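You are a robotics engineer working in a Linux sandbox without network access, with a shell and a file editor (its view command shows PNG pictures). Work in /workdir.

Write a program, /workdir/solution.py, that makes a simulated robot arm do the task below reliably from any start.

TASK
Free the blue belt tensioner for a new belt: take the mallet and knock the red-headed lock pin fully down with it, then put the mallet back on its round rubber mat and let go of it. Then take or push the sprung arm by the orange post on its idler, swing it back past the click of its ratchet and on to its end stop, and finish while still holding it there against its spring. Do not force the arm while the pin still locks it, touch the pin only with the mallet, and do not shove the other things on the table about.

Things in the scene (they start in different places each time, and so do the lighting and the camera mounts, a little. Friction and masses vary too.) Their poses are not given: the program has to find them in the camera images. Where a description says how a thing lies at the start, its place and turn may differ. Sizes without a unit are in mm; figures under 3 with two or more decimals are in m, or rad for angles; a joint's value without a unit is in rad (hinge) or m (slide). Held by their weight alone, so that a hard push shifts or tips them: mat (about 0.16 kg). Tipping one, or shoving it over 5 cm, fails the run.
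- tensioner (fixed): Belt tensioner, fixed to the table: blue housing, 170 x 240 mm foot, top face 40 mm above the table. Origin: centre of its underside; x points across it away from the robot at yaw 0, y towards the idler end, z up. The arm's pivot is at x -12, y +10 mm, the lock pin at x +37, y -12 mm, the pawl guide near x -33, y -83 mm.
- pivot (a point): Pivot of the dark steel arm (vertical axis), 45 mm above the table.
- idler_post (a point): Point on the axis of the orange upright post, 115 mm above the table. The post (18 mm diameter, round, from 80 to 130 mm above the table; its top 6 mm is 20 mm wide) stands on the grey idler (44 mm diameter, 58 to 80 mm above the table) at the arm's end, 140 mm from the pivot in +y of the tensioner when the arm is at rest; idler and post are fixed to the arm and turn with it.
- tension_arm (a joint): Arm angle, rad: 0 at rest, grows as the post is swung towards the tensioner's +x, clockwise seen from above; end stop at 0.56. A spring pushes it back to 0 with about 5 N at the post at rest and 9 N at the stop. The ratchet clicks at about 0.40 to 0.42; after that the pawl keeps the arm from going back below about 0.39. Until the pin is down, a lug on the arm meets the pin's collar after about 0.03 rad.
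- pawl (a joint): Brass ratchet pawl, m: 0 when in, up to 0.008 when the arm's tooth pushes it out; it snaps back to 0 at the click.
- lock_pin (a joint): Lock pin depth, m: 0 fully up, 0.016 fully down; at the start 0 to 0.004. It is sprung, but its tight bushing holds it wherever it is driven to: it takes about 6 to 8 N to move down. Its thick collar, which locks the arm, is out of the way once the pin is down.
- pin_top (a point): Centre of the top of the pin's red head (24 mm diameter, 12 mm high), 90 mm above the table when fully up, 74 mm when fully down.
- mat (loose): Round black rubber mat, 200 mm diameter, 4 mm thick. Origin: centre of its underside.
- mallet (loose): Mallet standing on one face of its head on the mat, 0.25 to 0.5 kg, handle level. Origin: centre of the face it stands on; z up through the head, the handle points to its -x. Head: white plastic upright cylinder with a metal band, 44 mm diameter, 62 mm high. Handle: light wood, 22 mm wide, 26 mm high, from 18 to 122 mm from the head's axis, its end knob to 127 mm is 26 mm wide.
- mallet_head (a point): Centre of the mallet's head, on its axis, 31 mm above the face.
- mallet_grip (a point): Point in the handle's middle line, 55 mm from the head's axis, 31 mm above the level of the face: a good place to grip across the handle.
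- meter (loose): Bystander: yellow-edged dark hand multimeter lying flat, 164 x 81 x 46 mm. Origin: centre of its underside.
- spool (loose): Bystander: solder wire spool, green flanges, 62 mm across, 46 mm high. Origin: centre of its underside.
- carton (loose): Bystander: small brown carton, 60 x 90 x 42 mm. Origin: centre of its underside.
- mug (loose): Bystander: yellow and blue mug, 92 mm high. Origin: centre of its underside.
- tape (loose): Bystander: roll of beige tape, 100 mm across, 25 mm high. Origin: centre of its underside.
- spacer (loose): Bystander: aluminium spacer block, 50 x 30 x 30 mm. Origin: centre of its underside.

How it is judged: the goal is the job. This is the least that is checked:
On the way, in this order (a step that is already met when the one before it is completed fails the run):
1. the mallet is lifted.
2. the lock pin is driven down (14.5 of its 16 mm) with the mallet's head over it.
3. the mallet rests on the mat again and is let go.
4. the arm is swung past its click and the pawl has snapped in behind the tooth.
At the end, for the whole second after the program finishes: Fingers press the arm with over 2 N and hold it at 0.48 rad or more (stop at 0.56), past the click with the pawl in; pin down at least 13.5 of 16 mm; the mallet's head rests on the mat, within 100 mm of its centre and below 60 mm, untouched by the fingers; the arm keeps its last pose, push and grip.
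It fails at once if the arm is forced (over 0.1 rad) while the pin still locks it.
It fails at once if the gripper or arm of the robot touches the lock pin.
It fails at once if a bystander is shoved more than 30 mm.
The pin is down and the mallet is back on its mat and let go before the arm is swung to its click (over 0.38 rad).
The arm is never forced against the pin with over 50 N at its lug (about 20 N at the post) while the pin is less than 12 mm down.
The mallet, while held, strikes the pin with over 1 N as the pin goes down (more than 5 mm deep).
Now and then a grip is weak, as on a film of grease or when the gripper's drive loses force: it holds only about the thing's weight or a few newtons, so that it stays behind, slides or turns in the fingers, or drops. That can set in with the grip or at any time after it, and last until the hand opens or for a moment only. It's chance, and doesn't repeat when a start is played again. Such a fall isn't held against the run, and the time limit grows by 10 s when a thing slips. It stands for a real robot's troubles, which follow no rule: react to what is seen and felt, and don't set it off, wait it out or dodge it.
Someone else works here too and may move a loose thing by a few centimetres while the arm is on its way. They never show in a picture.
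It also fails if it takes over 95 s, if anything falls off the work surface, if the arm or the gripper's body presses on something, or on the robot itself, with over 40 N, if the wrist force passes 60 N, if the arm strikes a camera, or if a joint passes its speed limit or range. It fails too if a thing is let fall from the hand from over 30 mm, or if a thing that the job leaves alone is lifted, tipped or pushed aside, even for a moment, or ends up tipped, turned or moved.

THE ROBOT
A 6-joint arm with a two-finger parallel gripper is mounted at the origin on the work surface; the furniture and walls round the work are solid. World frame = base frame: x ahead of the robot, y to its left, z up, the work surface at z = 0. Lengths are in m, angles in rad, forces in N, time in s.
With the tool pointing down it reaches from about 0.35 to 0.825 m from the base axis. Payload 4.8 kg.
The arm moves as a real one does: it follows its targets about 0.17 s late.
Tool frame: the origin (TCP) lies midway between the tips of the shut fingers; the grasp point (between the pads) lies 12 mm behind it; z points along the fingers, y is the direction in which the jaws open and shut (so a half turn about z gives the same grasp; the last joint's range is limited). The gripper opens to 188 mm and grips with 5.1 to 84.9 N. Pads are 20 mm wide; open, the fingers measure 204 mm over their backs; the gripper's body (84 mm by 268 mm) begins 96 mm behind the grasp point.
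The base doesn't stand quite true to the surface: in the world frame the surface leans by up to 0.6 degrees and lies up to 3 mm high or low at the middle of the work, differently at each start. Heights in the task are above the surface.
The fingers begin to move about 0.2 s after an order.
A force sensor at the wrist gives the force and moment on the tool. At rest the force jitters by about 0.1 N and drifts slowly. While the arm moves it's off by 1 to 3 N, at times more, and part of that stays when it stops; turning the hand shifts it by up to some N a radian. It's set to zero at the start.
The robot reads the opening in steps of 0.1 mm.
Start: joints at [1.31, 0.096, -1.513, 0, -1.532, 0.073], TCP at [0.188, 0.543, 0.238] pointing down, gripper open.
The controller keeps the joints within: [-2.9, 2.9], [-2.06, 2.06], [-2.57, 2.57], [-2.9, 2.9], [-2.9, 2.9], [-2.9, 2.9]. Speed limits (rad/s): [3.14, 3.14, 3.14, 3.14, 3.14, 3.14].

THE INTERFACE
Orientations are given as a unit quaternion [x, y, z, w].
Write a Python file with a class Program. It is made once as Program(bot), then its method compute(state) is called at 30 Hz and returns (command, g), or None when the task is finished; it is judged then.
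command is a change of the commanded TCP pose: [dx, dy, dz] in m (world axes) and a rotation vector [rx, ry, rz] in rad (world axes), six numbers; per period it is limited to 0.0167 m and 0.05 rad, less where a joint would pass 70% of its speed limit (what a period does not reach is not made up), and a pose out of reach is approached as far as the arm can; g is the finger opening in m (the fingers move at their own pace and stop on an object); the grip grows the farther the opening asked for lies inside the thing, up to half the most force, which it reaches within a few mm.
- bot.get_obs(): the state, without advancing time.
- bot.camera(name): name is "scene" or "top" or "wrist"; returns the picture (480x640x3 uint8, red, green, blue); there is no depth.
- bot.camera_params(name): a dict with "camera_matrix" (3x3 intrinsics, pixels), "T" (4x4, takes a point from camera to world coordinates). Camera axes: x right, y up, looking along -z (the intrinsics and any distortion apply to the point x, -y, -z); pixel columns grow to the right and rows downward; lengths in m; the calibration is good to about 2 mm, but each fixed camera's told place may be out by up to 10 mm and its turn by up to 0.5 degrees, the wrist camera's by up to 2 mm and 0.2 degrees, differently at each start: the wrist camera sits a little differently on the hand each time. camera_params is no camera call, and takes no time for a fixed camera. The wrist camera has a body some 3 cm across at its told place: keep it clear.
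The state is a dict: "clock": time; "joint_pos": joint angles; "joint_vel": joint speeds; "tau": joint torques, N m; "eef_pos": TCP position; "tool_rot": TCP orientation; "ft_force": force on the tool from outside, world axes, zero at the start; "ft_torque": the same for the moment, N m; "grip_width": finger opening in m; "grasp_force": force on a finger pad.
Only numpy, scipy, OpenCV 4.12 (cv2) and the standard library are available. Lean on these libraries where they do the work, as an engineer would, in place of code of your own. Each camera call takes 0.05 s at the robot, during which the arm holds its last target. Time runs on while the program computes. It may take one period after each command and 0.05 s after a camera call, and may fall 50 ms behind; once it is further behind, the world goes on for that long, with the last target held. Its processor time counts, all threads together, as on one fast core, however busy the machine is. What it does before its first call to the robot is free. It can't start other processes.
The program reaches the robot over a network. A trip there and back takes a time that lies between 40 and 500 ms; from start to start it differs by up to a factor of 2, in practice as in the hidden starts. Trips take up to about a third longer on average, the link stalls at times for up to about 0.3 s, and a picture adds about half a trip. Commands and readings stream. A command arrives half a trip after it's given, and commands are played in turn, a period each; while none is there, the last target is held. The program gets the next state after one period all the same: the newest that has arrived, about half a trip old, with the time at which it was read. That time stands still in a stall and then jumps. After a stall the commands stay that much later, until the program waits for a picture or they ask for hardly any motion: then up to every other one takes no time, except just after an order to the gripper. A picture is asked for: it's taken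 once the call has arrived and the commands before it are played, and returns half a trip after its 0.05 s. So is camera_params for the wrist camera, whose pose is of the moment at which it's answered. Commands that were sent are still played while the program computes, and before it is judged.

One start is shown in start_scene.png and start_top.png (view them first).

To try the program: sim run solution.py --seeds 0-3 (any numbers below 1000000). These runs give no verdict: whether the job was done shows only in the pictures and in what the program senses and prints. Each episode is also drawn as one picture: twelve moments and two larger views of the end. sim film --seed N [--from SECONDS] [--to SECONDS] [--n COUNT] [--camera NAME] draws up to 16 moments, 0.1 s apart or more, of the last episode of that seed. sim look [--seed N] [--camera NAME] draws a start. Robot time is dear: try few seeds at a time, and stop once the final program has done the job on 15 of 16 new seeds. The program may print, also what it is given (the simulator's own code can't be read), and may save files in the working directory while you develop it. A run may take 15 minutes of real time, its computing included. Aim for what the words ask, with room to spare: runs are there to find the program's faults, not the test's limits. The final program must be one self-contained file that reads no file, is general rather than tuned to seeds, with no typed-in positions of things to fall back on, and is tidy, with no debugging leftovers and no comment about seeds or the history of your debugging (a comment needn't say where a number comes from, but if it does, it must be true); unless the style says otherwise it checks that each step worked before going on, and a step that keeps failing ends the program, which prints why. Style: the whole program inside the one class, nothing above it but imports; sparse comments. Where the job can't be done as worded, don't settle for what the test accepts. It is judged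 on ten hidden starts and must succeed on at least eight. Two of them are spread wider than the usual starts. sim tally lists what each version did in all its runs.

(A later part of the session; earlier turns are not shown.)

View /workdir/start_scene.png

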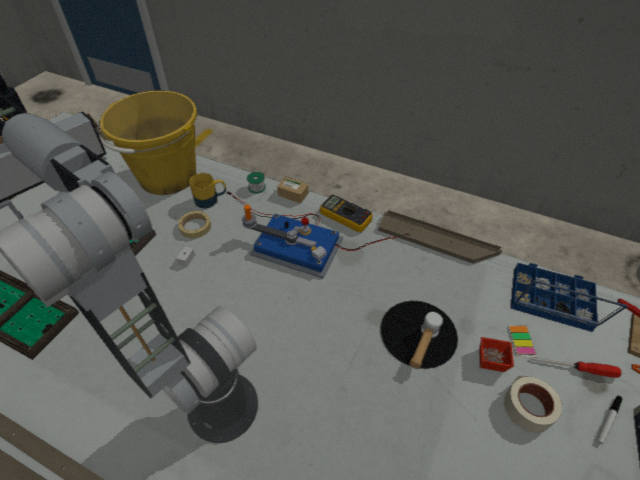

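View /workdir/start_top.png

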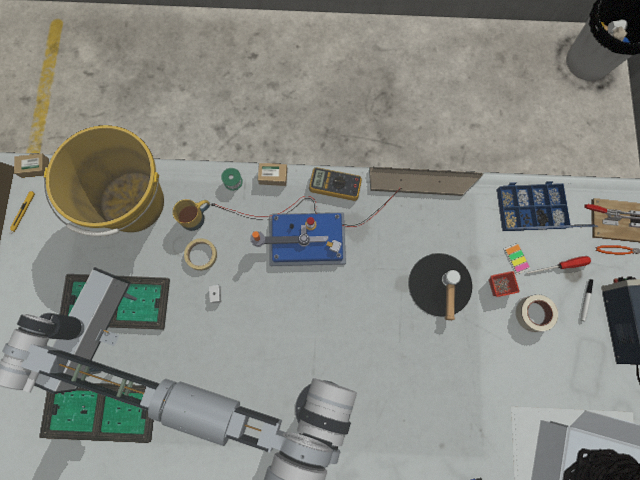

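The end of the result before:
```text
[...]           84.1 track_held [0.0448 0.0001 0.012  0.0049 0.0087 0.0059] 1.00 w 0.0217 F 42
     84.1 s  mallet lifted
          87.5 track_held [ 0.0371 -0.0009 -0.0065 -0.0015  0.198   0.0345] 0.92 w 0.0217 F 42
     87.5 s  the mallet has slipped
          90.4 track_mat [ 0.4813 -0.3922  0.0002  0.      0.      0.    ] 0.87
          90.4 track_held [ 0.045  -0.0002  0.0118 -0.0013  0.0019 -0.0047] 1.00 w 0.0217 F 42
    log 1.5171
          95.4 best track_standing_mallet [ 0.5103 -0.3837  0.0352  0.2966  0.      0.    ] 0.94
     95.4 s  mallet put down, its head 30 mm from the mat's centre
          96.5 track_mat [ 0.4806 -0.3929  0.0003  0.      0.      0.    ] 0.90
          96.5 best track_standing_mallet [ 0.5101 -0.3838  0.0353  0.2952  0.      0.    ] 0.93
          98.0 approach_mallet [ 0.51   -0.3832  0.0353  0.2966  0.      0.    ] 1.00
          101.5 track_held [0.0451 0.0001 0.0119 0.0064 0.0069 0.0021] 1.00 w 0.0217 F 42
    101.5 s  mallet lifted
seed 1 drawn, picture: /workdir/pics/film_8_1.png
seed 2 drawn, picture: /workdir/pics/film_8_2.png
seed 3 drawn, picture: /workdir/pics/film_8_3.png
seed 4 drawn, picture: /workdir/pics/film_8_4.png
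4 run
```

```bash
cd /workdir; python3 - <<'E'
import pickle,cv2,numpy as np
def g(t,c):
    L,P=pickle.load(open(f'd/r{t}.pkl','rb')); i=np.argmin([abs(p[4]['clock']-c) for p in P]); im=P[i][0][...,::-1].copy(); im=im[:360] if P[i][3]<400 else im[120:].copy()
    cv2.putText(im,f'{t} {i} {c}',(5,25),0,.8,(0,0,255),2); return im
I=[g('1.5199',c) for c in (13.3,16.3,101.5,104.4)]+[g('1.5171',c) for c in (17.5,37.9)]+[g('1.5496',c) for c in (0,21.5,34.6,46.4,51.6,81.6)]
cv2.imwrite('m.png',np.vstack([np.hstack(I[k:k+3]) for k in range(0,12,3)]))
from scipy.spatial.transform import Rotation as R
for t in ('1.5199','1.5171'):
    L,P=pickle.load(open(f'd/r{t}.pkl','rb'))
    print(t,[(round(l['clock'],2),round(l['grasp_force'],1)) for l in L if l['g']==0 and l['grip_width']<.023 and l['grasp_force']<35])
    print([(round(p[4]['clock'],1),round((R.from_quat(p[4]['tool_rot']).inv().apply(p[4]['ft_torque']))[1],2)) for p in P])
E
```

View /workdir/m.png

```text
1.5199 [(11.98, 9.5)]
[(0.2, np.float64(0.01)), (3.9, np.float64(-0.0)), (5.8, np.float64(-0.0)), (8.2, np.float64(0.0)), (9.8, np.float64(0.01)), (13.3, np.float64(-0.13)), (16.3, np.float64(-0.17)), (18.8, np.float64(-0.13)), (24.0, np.float64(0.01)), (25.1, np.float64(-0.01)), (26.7, np.float64(0.01)), (30.2, np.float64(-0.13)), (33.3, np.float64(-0.18)), (35.9, np.float64(-0.13)), (41.0, np.float64(0.0)), (42.2, np.float64(0.01)), (43.8, np.float64(0.01)), (47.2, np.float64(-0.12)), (50.4, np.float64(-0.19)), (52.9, np.float64(-0.12)), (58.0, np.float64(0.01)), (59.1, np.float64(0.0)), (60.8, np.float64(0.02)), (64.2, np.float64(-0.13)), (67.4, np.float64(-0.16)), (69.9, np.float64(-0.13)), (75.1, np.float64(0.01)), (76.2, np.float64(0.01)), (77.8, np.float64(0.01)), (81.3, np.float64(-0.12)), (84.4, np.float64(-0.2)), (87.0, np.float64(-0.12)), (92.1, np.float64(0.02)), (93.2, np.float64(0.02)), (94.9, np.float64(0.02)), (98.4, np.float64(-0.12)), (101.5, np.float64(-0.23)), (104.4, np.float64(-0.13)), (109.5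, np.float64(0.02))]
1.5171 [(30.2, 5.1), (47.83, 2.7)]
[(0.2, np.float64(-0.0)), (4.3, np.float64(0.01)), (6.2, np.float64(0.0)), (9.2, np.float64(-0.01)), (10.7, np.float64(0.0)), (14.2, np.float64(-0.12)), (17.5, np.float64(-0.11)), (20.4, np.float64(-0.12)), (25.4, np.float64(0.01)), (26.5, np.float64(0.01)), (28.1, np.float64(0.01)), (31.5, np.float64(-0.15)), (34.9, np.float64(-0.12)), (37.9, np.float64(-0.11)), (42.9, np.float64(0.01)), (44.1, np.float64(0.04)), (45.7, np.float64(0.02)), (49.1, np.float64(-0.12)), (52.6, np.float64(-0.13)), (55.5, np.float64(-0.12)), (60.5, np.float64(0.02)), (61.6, np.float64(0.0)), (63.2, np.float64(0.0)), (66.6, np.float64(-0.12)), (70.0, np.float64(-0.12)), (72.9, np.float64(-0.14)), (78.0, np.float64(0.0)), (79.1, np.float64(0.0)), (80.7, np.float64(-0.01)), (84.1, np.float64(-0.12)), (87.5, np.float64(-0.13)), (90.4, np.float64(-0.12))]
```

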